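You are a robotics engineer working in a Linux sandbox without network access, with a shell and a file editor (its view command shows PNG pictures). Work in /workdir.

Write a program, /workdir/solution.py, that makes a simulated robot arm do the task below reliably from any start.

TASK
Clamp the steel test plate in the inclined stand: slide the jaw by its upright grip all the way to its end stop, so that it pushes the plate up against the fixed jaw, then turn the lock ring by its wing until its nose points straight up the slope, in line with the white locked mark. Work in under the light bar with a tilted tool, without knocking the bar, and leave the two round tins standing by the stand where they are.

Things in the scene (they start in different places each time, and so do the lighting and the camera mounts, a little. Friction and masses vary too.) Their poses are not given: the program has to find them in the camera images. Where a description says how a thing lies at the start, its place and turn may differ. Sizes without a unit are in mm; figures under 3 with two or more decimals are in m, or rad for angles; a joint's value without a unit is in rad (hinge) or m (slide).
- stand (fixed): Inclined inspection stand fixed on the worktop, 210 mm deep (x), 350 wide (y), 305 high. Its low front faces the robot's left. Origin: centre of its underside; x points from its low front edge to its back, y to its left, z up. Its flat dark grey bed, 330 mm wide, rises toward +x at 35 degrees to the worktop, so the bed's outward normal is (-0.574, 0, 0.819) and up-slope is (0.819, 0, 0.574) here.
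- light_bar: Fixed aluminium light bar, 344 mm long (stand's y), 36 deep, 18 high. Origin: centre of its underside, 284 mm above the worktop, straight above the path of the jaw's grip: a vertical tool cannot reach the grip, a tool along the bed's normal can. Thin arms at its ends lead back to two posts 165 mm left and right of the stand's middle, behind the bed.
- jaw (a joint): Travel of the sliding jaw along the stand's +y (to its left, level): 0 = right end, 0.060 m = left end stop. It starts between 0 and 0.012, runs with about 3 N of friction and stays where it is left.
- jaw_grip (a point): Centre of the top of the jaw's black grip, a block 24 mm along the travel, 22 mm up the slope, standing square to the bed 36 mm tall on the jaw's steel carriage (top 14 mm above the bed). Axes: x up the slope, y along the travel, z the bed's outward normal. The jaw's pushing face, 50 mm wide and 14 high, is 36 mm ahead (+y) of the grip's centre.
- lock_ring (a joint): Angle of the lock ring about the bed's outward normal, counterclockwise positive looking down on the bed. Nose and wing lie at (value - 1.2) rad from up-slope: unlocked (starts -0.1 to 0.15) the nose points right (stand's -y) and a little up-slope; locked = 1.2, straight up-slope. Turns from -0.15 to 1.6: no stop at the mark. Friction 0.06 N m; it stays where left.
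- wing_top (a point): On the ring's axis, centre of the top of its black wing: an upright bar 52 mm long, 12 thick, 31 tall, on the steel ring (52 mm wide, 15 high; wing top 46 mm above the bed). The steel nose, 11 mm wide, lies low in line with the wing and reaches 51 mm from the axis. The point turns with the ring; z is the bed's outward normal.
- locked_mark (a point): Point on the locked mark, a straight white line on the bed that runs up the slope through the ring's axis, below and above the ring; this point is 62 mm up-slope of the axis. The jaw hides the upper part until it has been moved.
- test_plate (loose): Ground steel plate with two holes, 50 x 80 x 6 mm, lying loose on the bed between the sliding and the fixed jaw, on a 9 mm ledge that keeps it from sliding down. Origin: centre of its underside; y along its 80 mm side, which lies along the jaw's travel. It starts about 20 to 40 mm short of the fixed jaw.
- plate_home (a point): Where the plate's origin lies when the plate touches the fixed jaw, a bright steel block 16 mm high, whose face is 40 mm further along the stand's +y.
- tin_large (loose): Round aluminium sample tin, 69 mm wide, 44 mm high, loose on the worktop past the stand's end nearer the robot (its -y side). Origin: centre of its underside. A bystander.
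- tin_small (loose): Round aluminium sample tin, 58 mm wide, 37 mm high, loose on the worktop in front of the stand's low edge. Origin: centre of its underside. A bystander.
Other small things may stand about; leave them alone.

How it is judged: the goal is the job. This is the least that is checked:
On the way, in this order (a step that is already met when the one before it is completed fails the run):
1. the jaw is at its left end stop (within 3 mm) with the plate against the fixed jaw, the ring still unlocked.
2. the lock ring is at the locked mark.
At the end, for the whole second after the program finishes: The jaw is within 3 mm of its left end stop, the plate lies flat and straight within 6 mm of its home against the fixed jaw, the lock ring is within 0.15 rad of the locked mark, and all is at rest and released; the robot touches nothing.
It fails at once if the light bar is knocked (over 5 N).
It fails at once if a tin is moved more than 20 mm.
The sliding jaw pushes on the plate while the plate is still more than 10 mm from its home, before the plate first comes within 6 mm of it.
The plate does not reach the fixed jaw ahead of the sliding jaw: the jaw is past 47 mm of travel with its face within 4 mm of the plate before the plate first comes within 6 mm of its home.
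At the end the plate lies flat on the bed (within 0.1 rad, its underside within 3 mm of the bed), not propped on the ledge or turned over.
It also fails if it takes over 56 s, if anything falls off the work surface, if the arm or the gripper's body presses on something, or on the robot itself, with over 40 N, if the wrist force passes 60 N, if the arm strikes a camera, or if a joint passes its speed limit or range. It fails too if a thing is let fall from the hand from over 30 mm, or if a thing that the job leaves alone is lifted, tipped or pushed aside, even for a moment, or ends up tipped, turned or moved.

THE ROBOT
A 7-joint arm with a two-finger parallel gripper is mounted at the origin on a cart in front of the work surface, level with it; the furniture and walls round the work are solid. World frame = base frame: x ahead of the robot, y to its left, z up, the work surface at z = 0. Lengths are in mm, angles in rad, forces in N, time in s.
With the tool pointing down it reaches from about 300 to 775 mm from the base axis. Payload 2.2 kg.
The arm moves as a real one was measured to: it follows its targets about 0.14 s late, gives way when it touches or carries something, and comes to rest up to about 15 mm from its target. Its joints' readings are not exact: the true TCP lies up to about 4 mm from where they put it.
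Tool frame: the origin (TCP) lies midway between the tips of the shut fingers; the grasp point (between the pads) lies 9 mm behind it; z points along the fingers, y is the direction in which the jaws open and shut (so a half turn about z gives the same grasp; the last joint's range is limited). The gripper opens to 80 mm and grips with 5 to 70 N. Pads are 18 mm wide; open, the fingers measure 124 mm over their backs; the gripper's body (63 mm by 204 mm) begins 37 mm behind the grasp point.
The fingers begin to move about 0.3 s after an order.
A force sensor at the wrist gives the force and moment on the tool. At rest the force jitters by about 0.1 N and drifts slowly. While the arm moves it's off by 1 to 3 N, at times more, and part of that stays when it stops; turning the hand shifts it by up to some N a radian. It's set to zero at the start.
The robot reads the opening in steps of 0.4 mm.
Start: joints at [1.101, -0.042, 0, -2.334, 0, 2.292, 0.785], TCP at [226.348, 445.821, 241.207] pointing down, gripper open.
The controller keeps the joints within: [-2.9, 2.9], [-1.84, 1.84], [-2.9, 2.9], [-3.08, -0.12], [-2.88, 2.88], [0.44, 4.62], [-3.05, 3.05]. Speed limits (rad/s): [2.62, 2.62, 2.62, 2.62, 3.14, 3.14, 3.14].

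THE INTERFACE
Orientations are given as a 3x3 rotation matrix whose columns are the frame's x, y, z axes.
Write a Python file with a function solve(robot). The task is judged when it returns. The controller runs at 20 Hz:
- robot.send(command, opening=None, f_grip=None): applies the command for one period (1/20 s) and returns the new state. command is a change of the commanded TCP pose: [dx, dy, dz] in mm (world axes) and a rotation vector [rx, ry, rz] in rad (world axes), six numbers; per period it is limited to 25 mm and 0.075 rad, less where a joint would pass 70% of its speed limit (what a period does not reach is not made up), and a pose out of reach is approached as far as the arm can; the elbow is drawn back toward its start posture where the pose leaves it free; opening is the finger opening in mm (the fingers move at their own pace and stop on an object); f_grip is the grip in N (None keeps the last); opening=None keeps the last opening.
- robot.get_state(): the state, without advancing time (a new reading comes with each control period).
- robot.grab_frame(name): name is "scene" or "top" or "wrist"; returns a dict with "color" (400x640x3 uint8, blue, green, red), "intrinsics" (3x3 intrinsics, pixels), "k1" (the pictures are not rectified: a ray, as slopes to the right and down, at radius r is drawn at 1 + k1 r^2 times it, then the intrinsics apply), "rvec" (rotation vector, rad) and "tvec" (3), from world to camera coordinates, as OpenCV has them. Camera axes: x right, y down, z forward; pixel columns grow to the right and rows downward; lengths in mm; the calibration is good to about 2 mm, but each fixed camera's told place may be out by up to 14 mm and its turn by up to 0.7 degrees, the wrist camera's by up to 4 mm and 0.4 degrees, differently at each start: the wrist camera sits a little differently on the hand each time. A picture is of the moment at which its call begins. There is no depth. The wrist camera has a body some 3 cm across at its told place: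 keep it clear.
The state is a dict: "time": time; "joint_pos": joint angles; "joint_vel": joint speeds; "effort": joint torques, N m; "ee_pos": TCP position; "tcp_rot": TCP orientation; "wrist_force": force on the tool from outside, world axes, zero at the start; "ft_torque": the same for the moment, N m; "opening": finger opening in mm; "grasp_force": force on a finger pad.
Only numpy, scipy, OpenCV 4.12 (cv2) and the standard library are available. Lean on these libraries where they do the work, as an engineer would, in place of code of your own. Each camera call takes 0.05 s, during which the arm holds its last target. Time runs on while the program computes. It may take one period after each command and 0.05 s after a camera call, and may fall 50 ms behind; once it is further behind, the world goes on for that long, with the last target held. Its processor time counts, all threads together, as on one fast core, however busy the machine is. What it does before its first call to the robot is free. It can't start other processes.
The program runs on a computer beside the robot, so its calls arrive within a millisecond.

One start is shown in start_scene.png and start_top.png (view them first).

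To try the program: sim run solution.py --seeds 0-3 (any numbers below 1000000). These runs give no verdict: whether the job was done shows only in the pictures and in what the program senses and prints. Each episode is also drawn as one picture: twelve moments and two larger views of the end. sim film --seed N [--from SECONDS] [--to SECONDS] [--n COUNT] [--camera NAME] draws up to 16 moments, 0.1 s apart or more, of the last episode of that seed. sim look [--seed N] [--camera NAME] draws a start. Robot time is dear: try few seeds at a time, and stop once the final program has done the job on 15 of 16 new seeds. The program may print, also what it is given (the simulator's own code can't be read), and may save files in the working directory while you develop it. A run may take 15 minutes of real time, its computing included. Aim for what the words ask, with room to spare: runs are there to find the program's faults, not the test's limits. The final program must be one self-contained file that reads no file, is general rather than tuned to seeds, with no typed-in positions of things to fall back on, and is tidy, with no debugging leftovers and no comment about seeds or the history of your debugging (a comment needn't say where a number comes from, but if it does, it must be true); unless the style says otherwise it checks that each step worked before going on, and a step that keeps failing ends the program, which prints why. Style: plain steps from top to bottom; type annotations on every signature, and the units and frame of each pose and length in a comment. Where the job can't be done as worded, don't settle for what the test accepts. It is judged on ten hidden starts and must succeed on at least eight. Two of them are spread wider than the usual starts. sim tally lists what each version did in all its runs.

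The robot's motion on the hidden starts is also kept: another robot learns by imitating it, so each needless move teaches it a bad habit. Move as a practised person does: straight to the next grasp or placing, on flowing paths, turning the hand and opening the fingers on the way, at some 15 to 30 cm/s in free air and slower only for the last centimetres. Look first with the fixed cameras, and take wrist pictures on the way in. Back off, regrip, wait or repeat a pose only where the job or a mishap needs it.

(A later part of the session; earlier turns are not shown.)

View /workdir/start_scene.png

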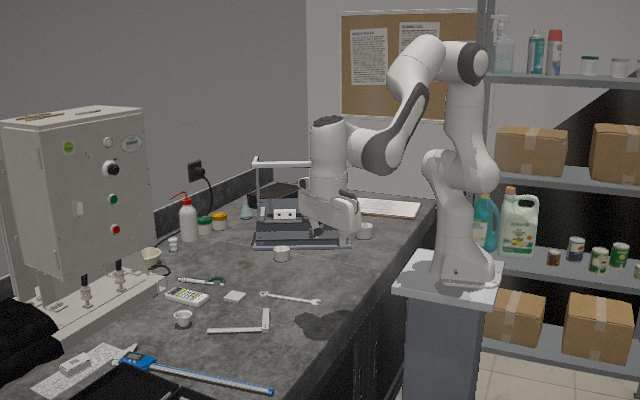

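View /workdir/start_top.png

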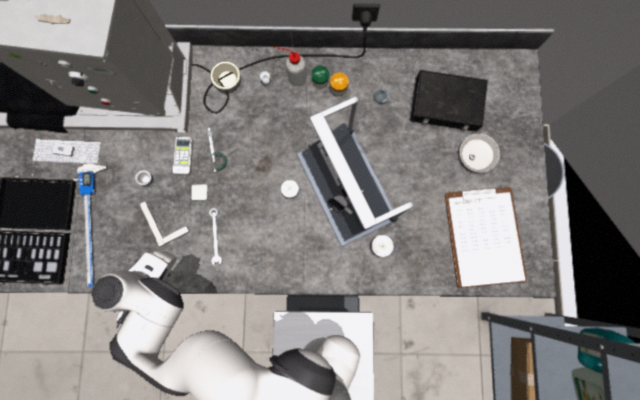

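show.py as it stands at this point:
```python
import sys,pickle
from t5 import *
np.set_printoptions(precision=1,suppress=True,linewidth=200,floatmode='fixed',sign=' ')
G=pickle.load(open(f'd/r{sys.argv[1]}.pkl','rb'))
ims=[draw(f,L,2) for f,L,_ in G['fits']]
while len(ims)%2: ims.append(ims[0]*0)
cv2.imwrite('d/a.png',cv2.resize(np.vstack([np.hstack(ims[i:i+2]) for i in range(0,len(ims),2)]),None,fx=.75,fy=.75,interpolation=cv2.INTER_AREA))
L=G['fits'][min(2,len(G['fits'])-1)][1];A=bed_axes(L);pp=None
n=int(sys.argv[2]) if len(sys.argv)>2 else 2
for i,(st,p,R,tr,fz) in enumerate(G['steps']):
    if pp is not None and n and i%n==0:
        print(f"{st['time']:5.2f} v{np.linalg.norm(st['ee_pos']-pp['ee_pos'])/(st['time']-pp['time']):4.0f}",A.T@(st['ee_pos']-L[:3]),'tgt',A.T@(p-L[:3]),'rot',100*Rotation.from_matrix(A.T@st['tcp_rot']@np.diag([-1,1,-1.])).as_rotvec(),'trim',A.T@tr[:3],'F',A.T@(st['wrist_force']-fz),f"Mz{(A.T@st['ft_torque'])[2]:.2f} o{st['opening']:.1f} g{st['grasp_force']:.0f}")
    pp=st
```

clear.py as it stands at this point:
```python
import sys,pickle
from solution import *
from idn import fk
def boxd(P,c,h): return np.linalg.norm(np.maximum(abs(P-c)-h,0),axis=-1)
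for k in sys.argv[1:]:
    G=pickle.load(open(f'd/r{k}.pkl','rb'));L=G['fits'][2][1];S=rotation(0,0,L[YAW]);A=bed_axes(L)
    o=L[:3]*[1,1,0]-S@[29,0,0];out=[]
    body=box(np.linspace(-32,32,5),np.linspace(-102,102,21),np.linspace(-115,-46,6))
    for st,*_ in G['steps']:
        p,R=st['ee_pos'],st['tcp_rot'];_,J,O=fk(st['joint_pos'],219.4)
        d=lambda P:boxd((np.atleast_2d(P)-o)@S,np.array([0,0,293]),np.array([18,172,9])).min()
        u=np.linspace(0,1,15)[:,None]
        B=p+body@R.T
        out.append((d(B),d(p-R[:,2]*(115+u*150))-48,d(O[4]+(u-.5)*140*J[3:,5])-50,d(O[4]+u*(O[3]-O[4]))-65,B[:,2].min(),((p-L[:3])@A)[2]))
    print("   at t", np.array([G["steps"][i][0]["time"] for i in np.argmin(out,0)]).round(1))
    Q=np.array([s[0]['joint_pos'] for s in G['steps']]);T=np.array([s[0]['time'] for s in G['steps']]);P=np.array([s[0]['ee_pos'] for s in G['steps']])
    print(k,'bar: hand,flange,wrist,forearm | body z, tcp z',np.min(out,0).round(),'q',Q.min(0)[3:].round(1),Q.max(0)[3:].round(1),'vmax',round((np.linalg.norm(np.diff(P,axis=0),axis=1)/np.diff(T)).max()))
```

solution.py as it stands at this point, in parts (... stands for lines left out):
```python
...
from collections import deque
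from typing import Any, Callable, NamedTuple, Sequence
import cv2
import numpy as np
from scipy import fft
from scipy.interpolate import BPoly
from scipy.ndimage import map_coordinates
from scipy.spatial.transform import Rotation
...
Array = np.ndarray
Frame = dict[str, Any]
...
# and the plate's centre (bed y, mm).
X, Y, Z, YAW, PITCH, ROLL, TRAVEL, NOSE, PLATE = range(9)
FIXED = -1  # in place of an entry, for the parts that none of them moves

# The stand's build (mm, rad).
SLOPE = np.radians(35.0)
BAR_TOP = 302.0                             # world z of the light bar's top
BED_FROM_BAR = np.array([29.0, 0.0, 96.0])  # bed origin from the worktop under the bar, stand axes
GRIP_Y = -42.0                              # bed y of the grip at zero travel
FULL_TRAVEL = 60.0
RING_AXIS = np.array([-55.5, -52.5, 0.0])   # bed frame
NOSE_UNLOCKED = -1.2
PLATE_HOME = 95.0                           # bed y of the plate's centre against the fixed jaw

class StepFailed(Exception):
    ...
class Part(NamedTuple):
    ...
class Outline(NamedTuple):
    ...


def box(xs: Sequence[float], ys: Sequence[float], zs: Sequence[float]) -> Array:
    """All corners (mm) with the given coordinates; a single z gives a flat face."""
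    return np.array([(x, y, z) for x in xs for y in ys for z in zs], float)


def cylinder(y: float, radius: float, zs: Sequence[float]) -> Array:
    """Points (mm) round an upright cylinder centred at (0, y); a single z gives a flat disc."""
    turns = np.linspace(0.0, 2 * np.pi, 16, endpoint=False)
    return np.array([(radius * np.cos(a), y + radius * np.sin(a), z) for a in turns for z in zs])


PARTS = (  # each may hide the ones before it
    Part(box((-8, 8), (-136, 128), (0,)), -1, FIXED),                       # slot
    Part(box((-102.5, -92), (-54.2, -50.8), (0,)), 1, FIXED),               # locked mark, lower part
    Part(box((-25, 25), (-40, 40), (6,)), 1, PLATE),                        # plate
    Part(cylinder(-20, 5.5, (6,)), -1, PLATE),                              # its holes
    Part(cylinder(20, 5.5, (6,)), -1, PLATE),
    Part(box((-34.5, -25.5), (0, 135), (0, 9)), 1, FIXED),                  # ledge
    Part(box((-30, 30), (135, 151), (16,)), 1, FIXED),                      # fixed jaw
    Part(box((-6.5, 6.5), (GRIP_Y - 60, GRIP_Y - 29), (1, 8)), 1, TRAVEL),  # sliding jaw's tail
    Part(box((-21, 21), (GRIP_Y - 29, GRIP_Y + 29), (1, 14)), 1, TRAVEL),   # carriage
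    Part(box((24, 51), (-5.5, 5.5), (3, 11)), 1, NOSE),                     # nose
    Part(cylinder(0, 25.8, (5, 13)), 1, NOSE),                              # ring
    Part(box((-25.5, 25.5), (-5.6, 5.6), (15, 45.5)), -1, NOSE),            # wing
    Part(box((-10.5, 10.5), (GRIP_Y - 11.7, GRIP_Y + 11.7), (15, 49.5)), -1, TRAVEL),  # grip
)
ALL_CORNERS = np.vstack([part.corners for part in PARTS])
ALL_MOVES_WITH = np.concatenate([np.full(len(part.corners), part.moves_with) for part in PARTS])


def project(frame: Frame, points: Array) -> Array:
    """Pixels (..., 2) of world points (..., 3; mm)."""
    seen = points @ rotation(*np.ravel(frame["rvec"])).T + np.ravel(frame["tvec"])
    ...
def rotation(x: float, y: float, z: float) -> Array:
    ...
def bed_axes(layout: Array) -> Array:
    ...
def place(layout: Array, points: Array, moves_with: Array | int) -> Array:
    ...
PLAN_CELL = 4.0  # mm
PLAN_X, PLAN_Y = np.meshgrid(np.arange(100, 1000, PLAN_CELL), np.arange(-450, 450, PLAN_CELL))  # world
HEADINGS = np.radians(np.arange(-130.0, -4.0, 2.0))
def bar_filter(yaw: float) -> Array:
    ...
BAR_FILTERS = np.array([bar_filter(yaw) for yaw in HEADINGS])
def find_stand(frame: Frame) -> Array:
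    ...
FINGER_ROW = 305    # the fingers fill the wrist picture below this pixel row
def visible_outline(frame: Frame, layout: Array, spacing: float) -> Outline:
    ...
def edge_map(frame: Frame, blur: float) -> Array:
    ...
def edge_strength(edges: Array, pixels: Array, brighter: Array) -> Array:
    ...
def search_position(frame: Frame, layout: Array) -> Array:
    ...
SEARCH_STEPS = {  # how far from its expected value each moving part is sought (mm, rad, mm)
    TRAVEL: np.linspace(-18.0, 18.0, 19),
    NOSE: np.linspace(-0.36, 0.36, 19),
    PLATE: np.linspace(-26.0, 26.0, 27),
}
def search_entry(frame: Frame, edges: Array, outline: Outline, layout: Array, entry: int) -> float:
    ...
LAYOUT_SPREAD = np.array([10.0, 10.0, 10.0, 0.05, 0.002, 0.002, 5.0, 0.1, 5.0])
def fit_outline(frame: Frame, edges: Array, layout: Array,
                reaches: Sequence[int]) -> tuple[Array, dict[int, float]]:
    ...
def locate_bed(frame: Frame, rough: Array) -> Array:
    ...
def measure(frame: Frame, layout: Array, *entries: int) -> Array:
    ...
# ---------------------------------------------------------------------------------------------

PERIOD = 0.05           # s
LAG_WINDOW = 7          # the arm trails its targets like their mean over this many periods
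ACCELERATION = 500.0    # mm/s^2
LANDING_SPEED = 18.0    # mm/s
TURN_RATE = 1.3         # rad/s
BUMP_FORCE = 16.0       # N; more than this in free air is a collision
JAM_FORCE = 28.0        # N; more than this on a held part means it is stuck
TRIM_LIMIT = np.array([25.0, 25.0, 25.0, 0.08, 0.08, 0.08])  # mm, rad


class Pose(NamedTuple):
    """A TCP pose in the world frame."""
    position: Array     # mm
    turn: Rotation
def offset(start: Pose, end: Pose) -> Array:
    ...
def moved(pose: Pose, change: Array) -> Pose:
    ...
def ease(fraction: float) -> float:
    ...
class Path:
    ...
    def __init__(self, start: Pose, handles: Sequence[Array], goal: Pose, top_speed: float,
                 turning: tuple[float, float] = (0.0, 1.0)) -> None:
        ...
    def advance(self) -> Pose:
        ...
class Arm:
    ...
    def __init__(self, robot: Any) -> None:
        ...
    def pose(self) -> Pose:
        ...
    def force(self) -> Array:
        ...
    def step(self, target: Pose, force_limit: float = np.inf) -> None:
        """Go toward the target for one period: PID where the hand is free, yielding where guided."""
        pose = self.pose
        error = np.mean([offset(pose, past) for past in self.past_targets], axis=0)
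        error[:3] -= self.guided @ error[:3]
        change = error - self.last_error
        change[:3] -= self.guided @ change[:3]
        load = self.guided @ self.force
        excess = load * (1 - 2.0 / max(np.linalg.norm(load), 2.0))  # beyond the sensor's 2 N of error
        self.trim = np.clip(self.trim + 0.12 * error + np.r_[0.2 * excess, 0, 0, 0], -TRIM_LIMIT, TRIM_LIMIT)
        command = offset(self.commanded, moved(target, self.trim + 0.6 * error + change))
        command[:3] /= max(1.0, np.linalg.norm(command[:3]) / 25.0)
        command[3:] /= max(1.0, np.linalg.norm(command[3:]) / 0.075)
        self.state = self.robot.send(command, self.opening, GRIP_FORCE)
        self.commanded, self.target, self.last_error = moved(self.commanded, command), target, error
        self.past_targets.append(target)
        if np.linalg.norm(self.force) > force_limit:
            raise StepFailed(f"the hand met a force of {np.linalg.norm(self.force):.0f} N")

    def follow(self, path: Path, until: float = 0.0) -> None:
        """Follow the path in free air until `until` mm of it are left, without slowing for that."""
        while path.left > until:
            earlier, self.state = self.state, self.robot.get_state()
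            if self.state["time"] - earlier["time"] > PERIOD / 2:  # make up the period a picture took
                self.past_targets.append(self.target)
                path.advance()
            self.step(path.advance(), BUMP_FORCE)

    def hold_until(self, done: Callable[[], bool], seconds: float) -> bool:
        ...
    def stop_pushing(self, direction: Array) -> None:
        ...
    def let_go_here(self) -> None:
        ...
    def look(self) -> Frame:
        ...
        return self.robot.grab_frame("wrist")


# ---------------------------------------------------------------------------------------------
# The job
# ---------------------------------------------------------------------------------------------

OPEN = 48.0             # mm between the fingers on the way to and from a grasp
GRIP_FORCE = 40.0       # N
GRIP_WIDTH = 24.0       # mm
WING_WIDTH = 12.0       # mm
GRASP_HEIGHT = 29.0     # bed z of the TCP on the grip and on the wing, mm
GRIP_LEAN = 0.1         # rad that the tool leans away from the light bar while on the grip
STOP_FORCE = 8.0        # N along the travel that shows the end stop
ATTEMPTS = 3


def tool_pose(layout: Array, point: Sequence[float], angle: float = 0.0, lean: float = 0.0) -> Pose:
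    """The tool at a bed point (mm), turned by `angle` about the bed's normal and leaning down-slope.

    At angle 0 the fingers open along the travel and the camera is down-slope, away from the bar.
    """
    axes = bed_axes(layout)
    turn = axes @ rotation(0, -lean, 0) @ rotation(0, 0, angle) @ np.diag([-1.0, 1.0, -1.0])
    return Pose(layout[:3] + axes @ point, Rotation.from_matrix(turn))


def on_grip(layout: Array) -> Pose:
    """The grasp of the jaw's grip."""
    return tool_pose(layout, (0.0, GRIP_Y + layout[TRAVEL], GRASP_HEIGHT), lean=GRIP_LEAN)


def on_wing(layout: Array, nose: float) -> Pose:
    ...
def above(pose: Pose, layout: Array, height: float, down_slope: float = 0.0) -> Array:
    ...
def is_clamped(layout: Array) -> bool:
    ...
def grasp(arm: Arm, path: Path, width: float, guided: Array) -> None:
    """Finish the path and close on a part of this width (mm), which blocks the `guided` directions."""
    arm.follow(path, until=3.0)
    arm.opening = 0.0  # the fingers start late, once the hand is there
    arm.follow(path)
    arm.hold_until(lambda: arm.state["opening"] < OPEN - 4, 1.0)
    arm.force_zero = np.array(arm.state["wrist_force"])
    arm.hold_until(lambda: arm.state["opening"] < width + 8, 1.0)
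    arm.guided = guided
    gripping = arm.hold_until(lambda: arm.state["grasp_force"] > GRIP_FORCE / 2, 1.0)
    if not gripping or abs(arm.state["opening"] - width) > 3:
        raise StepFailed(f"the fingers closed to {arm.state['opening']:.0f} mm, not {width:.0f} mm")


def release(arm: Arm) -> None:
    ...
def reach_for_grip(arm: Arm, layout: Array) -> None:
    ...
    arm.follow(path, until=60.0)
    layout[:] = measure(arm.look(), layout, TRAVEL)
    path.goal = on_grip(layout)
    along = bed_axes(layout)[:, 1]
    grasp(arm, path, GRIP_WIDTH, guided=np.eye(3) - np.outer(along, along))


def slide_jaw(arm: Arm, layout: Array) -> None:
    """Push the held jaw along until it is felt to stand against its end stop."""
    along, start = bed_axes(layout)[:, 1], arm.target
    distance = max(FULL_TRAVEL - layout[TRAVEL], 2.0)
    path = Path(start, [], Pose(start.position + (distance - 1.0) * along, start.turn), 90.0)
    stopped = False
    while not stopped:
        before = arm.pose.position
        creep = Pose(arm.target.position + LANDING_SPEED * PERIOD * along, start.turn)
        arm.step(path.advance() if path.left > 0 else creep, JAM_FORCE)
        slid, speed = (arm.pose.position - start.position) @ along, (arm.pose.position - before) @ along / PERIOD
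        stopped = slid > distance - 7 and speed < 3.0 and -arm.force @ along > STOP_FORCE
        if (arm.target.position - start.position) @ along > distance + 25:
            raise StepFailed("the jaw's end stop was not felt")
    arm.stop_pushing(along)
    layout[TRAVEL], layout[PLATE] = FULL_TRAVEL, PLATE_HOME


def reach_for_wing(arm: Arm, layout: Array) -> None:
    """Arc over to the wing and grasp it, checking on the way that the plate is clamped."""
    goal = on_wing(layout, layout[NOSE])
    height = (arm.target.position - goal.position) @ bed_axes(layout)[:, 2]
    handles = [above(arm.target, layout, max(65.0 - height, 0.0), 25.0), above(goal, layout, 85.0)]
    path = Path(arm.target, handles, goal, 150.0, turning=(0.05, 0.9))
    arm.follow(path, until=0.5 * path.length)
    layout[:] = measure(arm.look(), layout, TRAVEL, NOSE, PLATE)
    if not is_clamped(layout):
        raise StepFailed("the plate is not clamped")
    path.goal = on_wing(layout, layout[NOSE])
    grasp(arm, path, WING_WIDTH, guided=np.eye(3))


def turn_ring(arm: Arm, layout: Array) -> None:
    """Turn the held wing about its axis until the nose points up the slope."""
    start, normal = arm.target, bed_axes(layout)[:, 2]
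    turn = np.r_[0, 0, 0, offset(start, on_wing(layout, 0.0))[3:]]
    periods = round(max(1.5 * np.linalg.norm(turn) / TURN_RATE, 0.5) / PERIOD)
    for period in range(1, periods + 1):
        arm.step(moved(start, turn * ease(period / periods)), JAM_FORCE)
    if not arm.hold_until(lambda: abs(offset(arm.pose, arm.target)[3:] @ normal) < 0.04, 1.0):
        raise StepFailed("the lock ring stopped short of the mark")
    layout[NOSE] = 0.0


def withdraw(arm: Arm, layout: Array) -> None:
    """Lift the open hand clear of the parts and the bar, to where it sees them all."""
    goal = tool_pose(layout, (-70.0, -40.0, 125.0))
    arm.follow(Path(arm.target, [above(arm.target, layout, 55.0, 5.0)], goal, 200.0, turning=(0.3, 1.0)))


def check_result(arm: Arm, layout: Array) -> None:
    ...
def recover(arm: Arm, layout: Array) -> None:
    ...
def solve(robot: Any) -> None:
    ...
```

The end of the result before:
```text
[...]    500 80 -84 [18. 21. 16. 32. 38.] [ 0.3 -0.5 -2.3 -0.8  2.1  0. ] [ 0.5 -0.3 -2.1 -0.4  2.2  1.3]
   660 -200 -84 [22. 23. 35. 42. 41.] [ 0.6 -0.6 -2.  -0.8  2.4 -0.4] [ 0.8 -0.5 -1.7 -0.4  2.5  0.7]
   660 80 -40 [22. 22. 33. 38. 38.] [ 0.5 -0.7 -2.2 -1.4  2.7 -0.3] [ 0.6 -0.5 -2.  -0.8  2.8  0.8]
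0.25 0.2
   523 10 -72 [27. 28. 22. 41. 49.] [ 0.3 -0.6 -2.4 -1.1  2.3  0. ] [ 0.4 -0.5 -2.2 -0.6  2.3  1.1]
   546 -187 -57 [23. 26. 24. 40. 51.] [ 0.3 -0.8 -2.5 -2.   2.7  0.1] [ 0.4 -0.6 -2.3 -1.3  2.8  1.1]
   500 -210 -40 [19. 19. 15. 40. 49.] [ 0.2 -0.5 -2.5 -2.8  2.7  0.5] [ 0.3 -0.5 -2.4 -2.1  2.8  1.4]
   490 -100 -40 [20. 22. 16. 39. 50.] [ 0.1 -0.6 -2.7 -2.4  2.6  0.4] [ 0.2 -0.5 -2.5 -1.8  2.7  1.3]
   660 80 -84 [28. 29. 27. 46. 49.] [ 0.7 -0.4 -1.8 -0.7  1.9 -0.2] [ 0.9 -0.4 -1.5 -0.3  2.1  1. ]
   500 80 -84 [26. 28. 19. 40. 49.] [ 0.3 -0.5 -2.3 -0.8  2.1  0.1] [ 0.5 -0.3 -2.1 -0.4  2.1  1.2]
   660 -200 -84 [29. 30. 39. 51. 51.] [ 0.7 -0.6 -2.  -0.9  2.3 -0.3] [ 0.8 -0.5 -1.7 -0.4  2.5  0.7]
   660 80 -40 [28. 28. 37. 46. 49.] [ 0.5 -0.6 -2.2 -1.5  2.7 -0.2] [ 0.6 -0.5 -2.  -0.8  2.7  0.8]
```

```bash
cd /workdir; python3 - <<'E'
s=open('solution.py').read()
def rep(a,b):
    global s
    assert s.count(a)==1,(a,s.count(a)); s=s.replace(a,b)
a=s.index("PARTS = (");b=s.index("ALL_CORNERS =")
s=s[:a]+'''PARTS = (  # as they show, with their rounded edges; each may hide the ones before it
    Part(box((-8.2, 8.2), (-137, 128), (0,)), -1, FIXED),                   # slot
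    Part(box((-103.3, -92.7), (-54.3, -50.7), (0,)), 1, FIXED),             # locked mark, lower part
    Part(box((-25, 25), (-40, 40), (6,)), 1, PLATE),                        # plate
    Part(box((-34, -26.2), (0.5, 135.2), (0, 8.7)), 1, FIXED),              # ledge
    Part(box((-30.4, 30.4), (135.2, 150.7), (15.8,)), 1, FIXED),            # fixed jaw
    Part(box((-6, 6), (GRIP_Y - 61, GRIP_Y - 29), (1.3, 8.8)), 1, TRAVEL),  # sliding jaw's tail
    Part(box((-20.7, 20.7), (GRIP_Y - 29, GRIP_Y + 28), (1.3, 14)), 1, TRAVEL),        # carriage
    Part(box((24, 51), (-5, 5), (3, 10)), 1, NOSE),                         # nose
    Part(cylinder(26, (6, 13.2)), 1, NOSE),                                 # ring
    Part(box((-25, 25), (-5.5, 5.5), (15, 44.7)), -1, NOSE),                # wing
    Part(box((-9.6, 9.6), (GRIP_Y - 11.4, GRIP_Y + 11.4), (15, 49.7)), -1, TRAVEL),    # grip
)
'''+s[b:]
rep('''def cylinder(y: float, radius: float, zs: Sequence[float]) -> Array:
    """Points (mm) round an upright cylinder centred at (0, y); a single z gives a flat disc."""''','''def cylinder(radius: float, zs: Sequence[float]) -> Array:
    """Points (mm) round the z axis at the given heights."""''')
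rep("y + radius * np.sin(a)","radius * np.sin(a)")
rep("[29.0, 0.0, 96.0]","[29.0, 0.0, 95.5]")
rep('''OPEN = 48.0             # mm between the fingers on the way to and from a grasp
GRIP_FORCE = 40.0       # N
''','')
rep('''BUMP_FORCE = 16.0 ''','''OPEN = 48.0             # mm between the fingers on the way to and from a grasp
GRIP_FORCE = 40.0       # N
BUMP_FORCE = 16.0 ''')
rep('''TRIM_LIMIT =''','''P_GAIN, I_GAIN, D_GAIN = 0.6, 0.12, 1.0     # on the tracking error, per period
YIELD_GAIN = 0.2        # mm per N and period
FORCE_ERROR = 2.0       # N of the wrist force that may be the sensor's own
TRIM_LIMIT =''')
a=s.index("        excess = load");b=s.index("        command[:3] /=")
s=s[:a]+'''        excess = load * (1 - FORCE_ERROR / max(np.linalg.norm(load), FORCE_ERROR))
        self.trim += I_GAIN * error + np.r_[YIELD_GAIN * excess, 0, 0, 0]
        self.trim = np.clip(self.trim, -TRIM_LIMIT, TRIM_LIMIT)
        command = offset(self.commanded, moved(target, self.trim + P_GAIN * error + D_GAIN * change))
'''+s[b:]
rep('''            if self.state["time"] - earlier["time"] > PERIOD / 2:  # make up the period a picture took
                self.past_targets.append(self.target)
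                path.advance()
''','''            missed = round((self.state["time"] - earlier["time"]) / PERIOD)  # spent on a picture
            self.past_targets.extend([self.target] * missed)
            if missed == 1:
                path.advance()  # a single period can be made up without a jerk
''')
rep("GRIP_LEAN = 0.1         # rad that the tool leans away from the light bar while on the grip","LEAN = 0.2              # rad from the bed's normal; keeps the wrist and forearm clear of the bar")
a=s.index("def tool_pose");b=s.index("def on_grip")
s=s[:a]+'''def tool_pose(layout: Array, point: Sequence[float], angle: float = 0.0) -> Pose:
    """The tool at a bed point (mm), turned by `angle` about the bed's normal.

    At angle 0 the fingers open along the travel and the camera is down-slope, away from the bar.
    The tool leans to the camera's side, which leaves the pads flat on an upright part.
    """
    axes = bed_axes(layout)
    turn = axes @ rotation(0, 0, angle) @ rotation(0, -LEAN, 0) @ np.diag([-1.0, 1.0, -1.0])
    return Pose(layout[:3] + axes @ point, Rotation.from_matrix(turn))


'''+s[b:]
rep(", lean=GRIP_LEAN)",")")
rep("until=3.0)","until=7.0)")
a=s.index("def slide_jaw");b=s.index("def reach_for_wing")
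s=s[:a]+'''def slide_jaw(arm: Arm, layout: Array) -> None:
    """Push the held jaw along until it is felt to stand against its end stop."""
    along, start, first_travel = bed_axes(layout)[:, 1], arm.target, layout[TRAVEL]
    distance = max(FULL_TRAVEL - first_travel, 2.0)
    path = Path(start, [], Pose(start.position + (distance - 1.0) * along, start.turn), 90.0)
    stopped = False
    while not stopped:
        before = arm.pose
        creep = Pose(arm.target.position + LANDING_SPEED * PERIOD * along, start.turn)
        arm.step(path.advance() if path.left > 0 else creep, JAM_FORCE)
        layout[TRAVEL] = min(first_travel + offset(start, arm.pose)[:3] @ along, FULL_TRAVEL)
        layout[PLATE] = max(layout[PLATE], PLATE_HOME - FULL_TRAVEL + layout[TRAVEL])
        speed = offset(before, arm.pose)[:3] @ along / PERIOD
        stopped = layout[TRAVEL] > FULL_TRAVEL - 7 and speed < 3.0 and -arm.force @ along > STOP_FORCE
        if offset(start, arm.target)[:3] @ along > distance + 25:
            raise StepFailed("the jaw's end stop was not felt")
    arm.stop_pushing(along)
    layout[TRAVEL], layout[PLATE] = FULL_TRAVEL, PLATE_HOME


'''+s[b:]
a=s.index("def turn_ring");b=s.index("def withdraw")
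s=s[:a]+'''def turn_ring(arm: Arm, layout: Array) -> None:
    """Turn the held wing about its axis until the nose points up the slope."""
    start, locked, normal = arm.target, on_wing(layout, 0.0), bed_axes(layout)[:, 2]
    turn = np.r_[0, 0, 0, offset(start, locked)[3:]]
    periods = round(max(1.5 * np.linalg.norm(turn) / TURN_RATE, 0.5) / PERIOD)
    for period in range(1, periods + round(1.0 / PERIOD)):
        arm.step(moved(start, turn * ease(period / periods)), JAM_FORCE)
        layout[NOSE] = offset(locked, arm.pose)[3:] @ normal
        if period >= periods and abs(layout[NOSE]) < 0.04:
            return
    raise StepFailed("the lock ring stopped short of the mark")


'''+s[b:]
rep("(-70.0, -40.0, 125.0)","(-62.0, -42.0, 115.0)")
open('solution.py','w').write(s)
E
python3 - <<'E'
import pickle
from solution import *
np.set_printoptions(precision=2,suppress=True,linewidth=160)
for k in range(1,6):
  G=pickle.load(open(f'd/r{k}.pkl','rb'));print(*[measure(f,L,TRAVEL,NOSE,PLATE)[6:] for f,L,_ in G['fits']])
E
cat solution.py harness.txt > dev.py; sim run dev.py --seeds 6-8; python3 clear.py 6 7 8; python3 show.py 6 3| awk '$1>2'
```

View /workdir/d/a.png

```text
[11.11 -1.1  63.54] [11.14 -1.11 63.48] [11.2  -1.11 63.7 ] [60.33 -1.12 94.71] [59.36 -0.01 94.53]
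[ 5.15 -1.16 62.69] [ 5.17 -1.16 62.73] [ 5.5  -1.17 62.82] [60.47 -1.19 94.79] [59.51 -0.01 94.71]
[10.27 -1.14 63.53] [10.12 -1.15 63.56] [10.23 -1.15 63.61] [60.44 -1.15 94.72] [58.62 -0.02 96.23]
[ 7.42 -1.07 62.86] [ 7.52 -1.07 62.9 ] [ 7.71 -1.08 63.02] [60.24 -1.08 94.97] [59.54 -0.02 94.95]
[ 3.08 -1.06 69.12] [ 3.3  -1.05 69.13] [ 3.35 -1.07 69.38] [59.8  -1.07 94.69] [59.64 -0.03 95.2 ]
seed 6: ran (12.51 s, 0.11 s of it while the program computed)
  peaks (forces smoothed over 0.04 s; joint_speed as a share of its limit): {'wrist_N': 11.09, 'joint_speed': 0.4}
  printed:
    The plate is clamped and the ring is locked.
    rough [ 584.713 -124.065   95.5     -1.117]
    2.3 [ 585.912 -118.329   97.313   -1.099   -0.      -0.001    8.471   -1.166   67.334] [0.86 0.96 0.98 1.  ]
    2.65 [ 585.179 -116.93    96.839   -1.1     -0.001   -0.001    8.563   -1.165   67.476] [0.86 0.99 1.   1.  ]
    3.05 [ 584.703 -115.364   97.103   -1.101   -0.      -0.003    8.609   -1.165   67.379] [0.83 0.99 0.98 1.  ]
    6.65 [ 584.109 -116.129   98.153   -1.097    0.      -0.003   60.504   -1.173   94.787] [0.79 0.89 0.9  1.  ]
    11.05 [ 586.26  -116.757   97.659   -1.095   -0.001   -0.003   59.953    0.002   98.079] [0.86 0.87 0.95 0.72]
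    log 6
seed 7: ran (12.44 s, 0.09 s of it while the program computed)
  peaks (forces smoothed over 0.04 s; joint_speed as a share of its limit): {'wrist_N': 9.39, 'joint_speed': 0.4}
  printed:
    The plate is clamped and the ring is locked.
    rough [626.864 -44.888  95.5    -1.187]
    2.19 [625.078 -46.507  97.242  -1.171  -0.     -0.001  -0.167  -1.164  71.485] [0.85 0.95 0.94 1.  ]
    2.54 [624.225 -45.745  96.48   -1.171  -0.     -0.001  -0.071  -1.168  71.71 ] [0.85 0.94 0.94 1.  ]
    2.94 [623.5   -44.114  96.315  -1.172  -0.     -0.003  -0.088  -1.166  71.57 ] [0.81 0.94 0.97 1.  ]
    6.69 [622.439 -44.256  96.599  -1.168  -0.     -0.004  60.5    -1.177  94.597] [0.8  0.94 0.88 1.  ]
    11.09 [624.446 -44.885  96.98   -1.17   -0.001  -0.003  59.75   -0.018  98.012] [0.84 0.83 0.85 0.72]
    log 7
seed 8: ran (12.55 s, 0.05 s of it while the program computed)
  peaks (forces smoothed over 0.04 s; joint_speed as a share of its limit): {'wrist_N': 10.03, 'joint_speed': 0.4}
  printed:
    The plate is clamped and the ring is locked.
    rough [533.854 -64.852  95.5    -0.908]
    2.05 [532.799 -60.414  97.751  -0.902  -0.      0.002  -0.298  -1.231  63.123] [0.87 0.93 1.   1.  ]
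    2.4 [532.073 -59.632  96.161  -0.9    -0.      0.     -0.505  -1.243  63.106] [0.88 0.96 1.   1.  ]
    2.8 [531.495 -58.218  96.088  -0.901  -0.001   0.001  -0.618  -1.244  63.037] [0.83 0.96 1.   1.  ]
    6.7 [529.15  -58.27   96.975  -0.903  -0.001   0.002  59.994  -1.253  94.522] [0.78 0.9  0.91 1.  ]
    11.2 [531.798 -58.442  97.461  -0.897  -0.001   0.001  59.509  -0.022  94.884] [0.86 0.84 0.87 0.72]
    log 8
seed 6 drawn, picture: /workdir/pics/film_13_6.png
seed 7 drawn, picture: /workdir/pics/film_13_7.png
seed 8 drawn, picture: /workdir/pics/film_13_8.png
3 run
   at t [7.3 3.4 5.8 4.4 8.4 5.8]
6 bar: hand,flange,wrist,forearm | body z, tcp z [24. 47. 23. 22. 60. 30.] q [-2.5 -1.6  1.9 -0.2] [-2.2  0.   2.6  1. ] vmax 255
   at t [7.3 3.2 5.9 4.  8.1 5.9]
7 bar: hand,flange,wrist,forearm | body z, tcp z [25. 48. 23. 27. 60. 30.] q [-2.3 -1.2  1.9 -0.2] [-2.   0.   2.5  0.9] vmax 263
   at t [7.3 3.2 4.  4.1 8.  3.8]
8 bar: hand,flange,wrist,forearm | body z, tcp z [23. 48. 22. 17. 59. 29.] q [-2.8 -1.8  2.  -0.2] [-2.3  0.   2.6  1.2] vmax 255
 2.05 v 244 [-118.7  -42.3  305.4] tgt [-93.6 -42.1 281.7] rot [ -4.1 -13.1 -10.7] trim [ 1.9 -5.8  5.2] F [-1.4 -1.2  0.1] Mz-0.03 o48.2 g0
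 2.20 v 236 [-92.1 -42.6 281.1] tgt [-69.4 -40.9 255.0] rot [ -2.2 -16.8  -5.7] trim [ 1.2 -6.0  5.3] F [-2.3 -0.4 -2.1] Mz-0.03 o48.2 g0
 2.40 v 212 [-60.8 -45.9 250.1] tgt [-42.6 -38.2 216.7] rot [ -0.6 -18.6  -2.8] trim [ 0.3 -5.3  5.0] F [-1.6 -0.7 -1.5] Mz-0.04 o48.2 g0
 2.55 v 237 [-42.9 -44.4 223.6] tgt [-27.0 -36.1 185.7] rot [  0.8 -19.2  -1.4] trim [-0.6 -3.3  3.1] F [ 1.6 -0.4  1.4] Mz0.02 o48.2 g0
 2.75 v 229 [-24.6 -44.2 178.8] tgt [-12.5 -34.6 141.2] rot [ -0.2 -18.9   0.3] trim [-0.8 -0.7  1.6] F [-0.1 -1.5 -1.8] Mz-0.02 o48.2 g0
 2.90 v 241 [-13.9 -39.4 147.6] tgt [ -6.0 -34.1 108.2] rot [  0.7 -19.4   0.7] trim [-0.6  1.7  0.1] F [-1.1 -1.1 -1.1] Mz-0.01 o48.2 g0
 3.05 v 232 [ -7.4 -39.4 111.6] tgt [ -2.4 -34.0  80.3] rot [ -0.2 -19.4   0.7] trim [-0.6  3.5 -1.0] F [-0.2 -0.2  0.2] Mz-0.03 o48.2 g0
 3.25 v 156 [ -4.6 -35.8  76.3] tgt [ -0.6 -33.6  52.5] rot [ -0.3 -19.8   0.8] trim [ 0.0  4.9 -1.3] F [-0.3 -0.7  0.9] Mz-0.02 o48.2 g0
 3.40 v 131 [ -2.7 -35.2  54.9] tgt [ -0.2 -33.5  40.0] rot [ -0.6 -19.8   0.5] trim [ 0.8  5.5 -1.6] F [-0.1 -0.7  0.4] Mz-0.02 o48.2 g0
 3.55 v  75 [ -1.7 -33.9  41.1] tgt [ -0.1 -33.4  33.0] rot [ -0.5 -20.0   0.5] trim [ 1.4  5.9 -1.6] F [ 0.2 -0.9 -1.9] Mz-0.00 o48.2 g0
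 3.70 v  38 [ -1.1 -33.0  33.8] tgt [ -0.0 -33.4  29.1] rot [ -0.5 -20.1   0.4] trim [ 1.9  5.9 -1.5] F [-0.4 -0.7 -0.4] Mz-0.00 o48.2 g0
 3.85 v  16 [ -0.2 -32.9  30.5] tgt [ -0.0 -33.4  29.0] rot [ -0.3 -20.1   0.3] trim [ 2.1  5.7 -1.6] F [-0.5 -0.5 -0.4] Mz-0.02 o46.0 g0
 4.00 v   4 [  0.5 -33.1  29.8] tgt [ -0.0 -33.4  29.0] rot [ -0.2 -20.2   0.2] trim [ 2.1  5.6 -1.8] F [ 0.1 -0.0  0.2] Mz-0.00 o32.1 g0
 4.15 v   1 [  0.6 -33.1  29.7] tgt [  0.0 -32.1  29.0] rot [ -0.2 -20.1   0.1] trim [ 2.0  5.5 -1.7] F [ 0.5 -2.4  5.1] Mz-0.15 o23.7 g40
 4.30 v   8 [  0.6 -32.3  29.8] tgt [  0.0 -21.4  29.0] rot [ -0.0 -20.0  -0.0] trim [ 2.1  5.6 -0.9] F [-0.3 -3.0  0.1] Mz-0.12 o23.7 g40
 4.45 v  63 [  0.6 -25.6  29.8] tgt [ 0.0 -7.9 29.0] rot [  0.5 -20.1  -0.2] trim [ 2.1  6.9 -0.9] F [-1.0 -2.9  0.9] Mz-0.04 o23.7 g40
 4.60 v 103 [  0.8 -12.1  29.8] tgt [  0.0   4.8  29.0] rot [  0.4 -20.2  -0.1] trim [ 2.1  8.6 -0.9] F [ 0.9 -3.9  0.1] Mz-0.05 o23.7 g40
 4.75 v  76 [  0.9   1.2  29.8] tgt [-0.0 12.4 29.0] rot [  0.4 -20.4  -0.1] trim [ 2.2  9.8 -0.7] F [ 0.9 -4.1  2.3] Mz-0.11 o23.7 g40
 4.90 v  47 [  1.0   9.7  29.8] tgt [-0.0 16.7 29.0] rot [  0.4 -20.2  -0.1] trim [ 2.3 10.6 -0.4] F [-0.8 -3.6  2.3] Mz-0.10 o23.7 g40
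 5.05 v  26 [  1.1  14.6  29.8] tgt [-0.0 18.8 29.0] rot [  0.4 -20.2  -0.1] trim [ 2.2 11.2 -0.1] F [-0.1 -4.4  3.0] Mz-0.10 o23.7 g40
 5.20 v  11 [  1.0  17.1  29.8] tgt [-0.0 21.5 29.0] rot [  0.2 -20.0  -0.1] trim [  2.2  11.7   0.2] F [-0.3 -7.0  6.1] Mz-0.16 o23.7 g40
 5.35 v   1 [  1.0  17.1  29.8] tgt [-0.0 17.1 29.0] rot [ -0.1 -19.9  -0.1] trim [ 2.0 -1.2  1.9] F [-0.3 -7.0  2.7] Mz-0.15 o23.7 g40
 5.50 v   0 [  1.1  16.9  29.7] tgt [-0.0 17.1 29.0] rot [ -0.1 -19.9  -0.1] trim [ 2.0 -2.5  2.9] F [ 0.1 -1.2  3.1] Mz0.05 o23.7 g40
 5.65 v   1 [  1.1  16.8  29.7] tgt [-0.0 17.1 29.0] rot [ -0.1 -19.9  -0.1] trim [ 2.0 -2.8  3.7] F [-0.1 -0.1  0.2] Mz-0.02 o25.9 g0
 5.80 v   2 [  1.2  16.7  29.6] tgt [  0.7  16.7  30.8] rot [ -0.2 -19.9  -0.2] trim [ 0.8 -2.4  3.0] F [ 0.2 -0.3 -0.1] Mz-0.02 o39.4 g0
 5.95 v  12 [  0.7  17.1  30.0] tgt [-3.6 15.9 41.2] rot [ -0.1 -19.9  -0.1] trim [ 0.6 -2.4  3.3] F [ 0.5  0.1  0.1] Mz-0.02 o47.4 g0
 6.10 v  69 [-3.4 18.9 35.7] tgt [-9.9 12.8 54.5] rot [  0.7 -19.9  -0.7] trim [ 0.4 -3.0  4.9] F [ 0.5 -1.0  0.3] Mz0.02 o47.8 g0
 6.25 v 118 [-8.9 16.2 49.6] tgt [-16.9   7.2  66.6] rot [  0.1 -20.3  -7.6] trim [ 0.1 -4.3  7.0] F [ 1.0  0.0  1.7] Mz0.01 o48.2 g0
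 6.40 v 120 [-16.6  10.3  65.3] tgt [-24.4  -1.0  76.7] rot [ -1.0 -20.2 -19.7] trim [-0.3 -5.7  8.1] F [-0.8  0.4  1.4] Mz-0.01 o48.2 g0
 6.55 v 106 [-24.3   0.2  75.9] tgt [-32.4 -11.6  83.6] rot [ -2.9 -19.9 -36.1] trim [-0.4 -6.8  8.3] F [ 1.3 -0.8  0.1] Mz-0.05 o48.2 g0
 6.75 v  92 [-34.5 -14.6  83.2] tgt [-42.6 -28.7  84.5] rot [ -5.4 -19.5 -58.9] trim [-0.4 -7.2  8.4] F [-1.0  1.5  0.4] Mz-0.07 o48.2 g0
 6.90 v 116 [-42.5 -27.6  82.8] tgt [-48.4 -40.2  77.0] rot [ -7.1 -19.0 -76.3] trim [-0.5 -7.6  8.5] F [ 1.8 -0.7 -0.4] Mz-0.10 o48.2 g0
 7.05 v  92 [-49.6 -40.8  78.1] tgt [-52.0 -47.8  64.5] rot [ -9.2 -19.0 -95.0] trim [ 0.1 -7.3  8.3] F [-0.5  0.5  1.7] Mz-0.17 o48.2 g0
 7.20 v  80 [-50.3 -50.1  70.7] tgt [-53.8 -51.8  50.2] rot [ -10.2  -18.6 -107.9] trim [ 0.3 -6.6  7.0] F [ 0.5  1.0 -0.3] Mz-0.19 o48.2 g0
 7.35 v 111 [-51.7 -57.2  57.4] tgt [-54.3 -53.2  38.9] rot [ -11.6  -17.7 -114.4] trim [-0.4 -5.2  4.5] F [ 1.0  0.1  1.4] Mz-0.17 o48.2 g0
 7.50 v  78 [-56.2 -60.6  44.5] tgt [-54.4 -53.6  32.6] rot [ -13.0  -17.1 -116.7] trim [-0.5 -2.7  2.5] F [ 0.3 -0.2 -1.3] Mz-0.19 o48.2 g0
 7.65 v  47 [-56.8 -57.9  36.8] tgt [-54.4 -53.6  29.5] rot [ -13.1  -17.2 -117.1] trim [ 0.3 -0.3  1.0] F [ 0.1  0.7 -0.3] Mz-0.17 o48.2 g0
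 7.80 v  20 [-56.4 -56.4  32.7] tgt [-54.4 -53.6  29.5] rot [ -12.8  -17.4 -117.1] trim [ 1.2  1.0 -0.2] F [ 0.5  0.2  0.1] Mz-0.15 o42.0 g0
 7.95 v   8 [-55.7 -55.5  31.8] tgt [-54.4 -53.6  29.5] rot [ -12.5  -17.4 -117.0] trim [ 1.8  1.9 -1.0] F [ 0.2 -0.0  0.1] Mz-0.16 o27.4 g0
 8.10 v   4 [-55.2 -55.0  31.9] tgt [-54.4 -53.6  29.5] rot [ -12.2  -17.4 -116.9] trim [ 2.1  2.3 -1.5] F [-2.6 -1.4  0.6] Mz-0.26 o12.4 g3
 8.25 v   1 [-55.3 -55.0  31.8] tgt [-54.4 -53.6  29.5] rot [ -12.1  -17.4 -116.8] trim [ 1.5  1.6 -0.3] F [-2.6 -2.8  5.2] Mz-0.32 o11.7 g40
 8.40 v   1 [-55.4 -54.9  31.8] tgt [-54.4 -53.6  29.5] rot [ -11.2  -17.7 -114.6] trim [ 0.8 -0.2  3.1] F [ 0.2 -5.0 10.4] Mz-0.34 o11.7 g40
 8.55 v   2 [-55.1 -54.9  31.8] tgt [-54.4 -53.6  29.5] rot [ -10.2  -17.9 -105.8] trim [ 0.7 -2.1  7.2] F [ 0.2 -2.9  6.8] Mz-0.30 o11.7 g40
 8.70 v   3 [-54.8 -54.7  31.9] tgt [-54.4 -53.6  29.5] rot [ -8.6 -18.3 -91.8] trim [ 0.8 -3.1  9.7] F [ 1.1 -1.5  4.8] Mz-0.26 o11.7 g40
 8.85 v   3 [-54.5 -54.4  31.9] tgt [-54.4 -53.6  29.5] rot [ -7.0 -19.0 -74.3] trim [ 0.9 -3.4 10.7] F [-0.0 -0.9  2.6] Mz-0.23 o11.7 g40
 9.00 v   4 [-54.2 -54.0  31.9] tgt [-54.4 -53.6  29.5] rot [ -5.3 -20.0 -55.3] trim [ 0.9 -3.5 11.0] F [ 0.2  0.5  2.6] Mz-0.20 o11.7 g40
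 9.15 v   3 [-54.0 -53.5  31.9] tgt [-54.4 -53.6  29.5] rot [ -3.7 -20.8 -36.7] trim [ 0.9 -3.5 11.1] F [ 1.5 -1.5  1.0] Mz-0.18 o11.7 g40
 9.30 v   2 [-53.9 -53.1  31.9] tgt [-54.4 -53.6  29.5] rot [ -2.1 -20.6 -20.5] trim [ 1.3 -3.7 11.1] F [ 1.5  0.7 -0.3] Mz-0.11 o11.7 g40
 9.45 v   2 [-53.8 -52.8  31.9] tgt [-54.4 -53.6  29.5] rot [ -0.8 -20.4  -8.6] trim [ 1.3 -3.7 11.1] F [ 0.1  0.4 -0.6] Mz-0.06 o11.7 g40
 9.60 v   1 [-53.8 -52.7  31.9] tgt [-54.4 -53.6  29.5] rot [ -0.2 -20.3  -2.6] trim [ 1.3 -3.7 11.1] F [ 0.5  0.4 -0.6] Mz-0.04 o11.7 g40
 9.75 v   0 [-53.8 -52.7  31.9] tgt [-54.4 -53.6  29.5] rot [ -0.0 -20.3  -0.5] trim [ 1.3 -3.7 11.1] F [ 0.3  0.1 -0.7] Mz-0.04 o11.7 g40
 9.90 v   0 [-53.8 -52.6  31.9] tgt [-54.4 -53.6  29.5] rot [  0.0 -20.2  -0.1] trim [ 1.3 -3.7 11.1] F [ 0.2  0.2 -0.1] Mz-0.06 o11.7 g40
10.05 v  10 [-55.0 -52.8  32.1] tgt [-54.4 -53.6  29.5] rot [  0.2 -20.0   0.2] trim [ 1.3 -3.7 11.1] F [-0.3 -0.2  0.2] Mz-0.01 o22.6 g0
10.20 v  13 [-56.1 -52.6  33.0] tgt [-55.6 -52.8  39.6] rot [  0.3 -19.7   0.4] trim [ 2.0 -4.5  8.6] F [-0.1 -0.4 -0.4] Mz-0.02 o37.2 g0
10.35 v  66 [-56.9 -50.3  39.3] tgt [-57.2 -52.2  58.3] rot [  1.3 -19.6   1.1] trim [ 2.4 -4.8  9.1] F [-1.5 -0.3 -1.1] Mz0.01 o47.4 g0
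10.50 v 143 [-57.3 -48.6  56.5] tgt [-59.0 -50.3  81.9] rot [  1.1 -19.5   0.9] trim [ 2.7 -5.8 10.3] F [-1.2  0.2  0.2] Mz0.00 o47.8 g0
10.65 v 165 [-57.5 -46.2  81.3] tgt [-60.1 -47.7  98.8] rot [  1.5 -19.7   0.8] trim [ 2.5 -7.2 11.0] F [ 1.1 -1.0 -0.5] Mz-0.00 o48.2 g0
10.80 v 107 [-58.3 -46.6 100.6] tgt [-60.6 -45.5 108.4] rot [  1.5 -19.8   0.7] trim [ 2.0 -8.3 10.3] F [-0.6 -0.5 -0.8] Mz0.00 o48.2 g0
10.95 v  44 [-59.2 -46.4 110.0] tgt [-60.8 -43.9 113.7] rot [  1.2 -19.8   0.6] trim [ 1.4 -8.4  9.1] F [-0.1 -1.1  0.6] Mz-0.01 o48.2 g0
```

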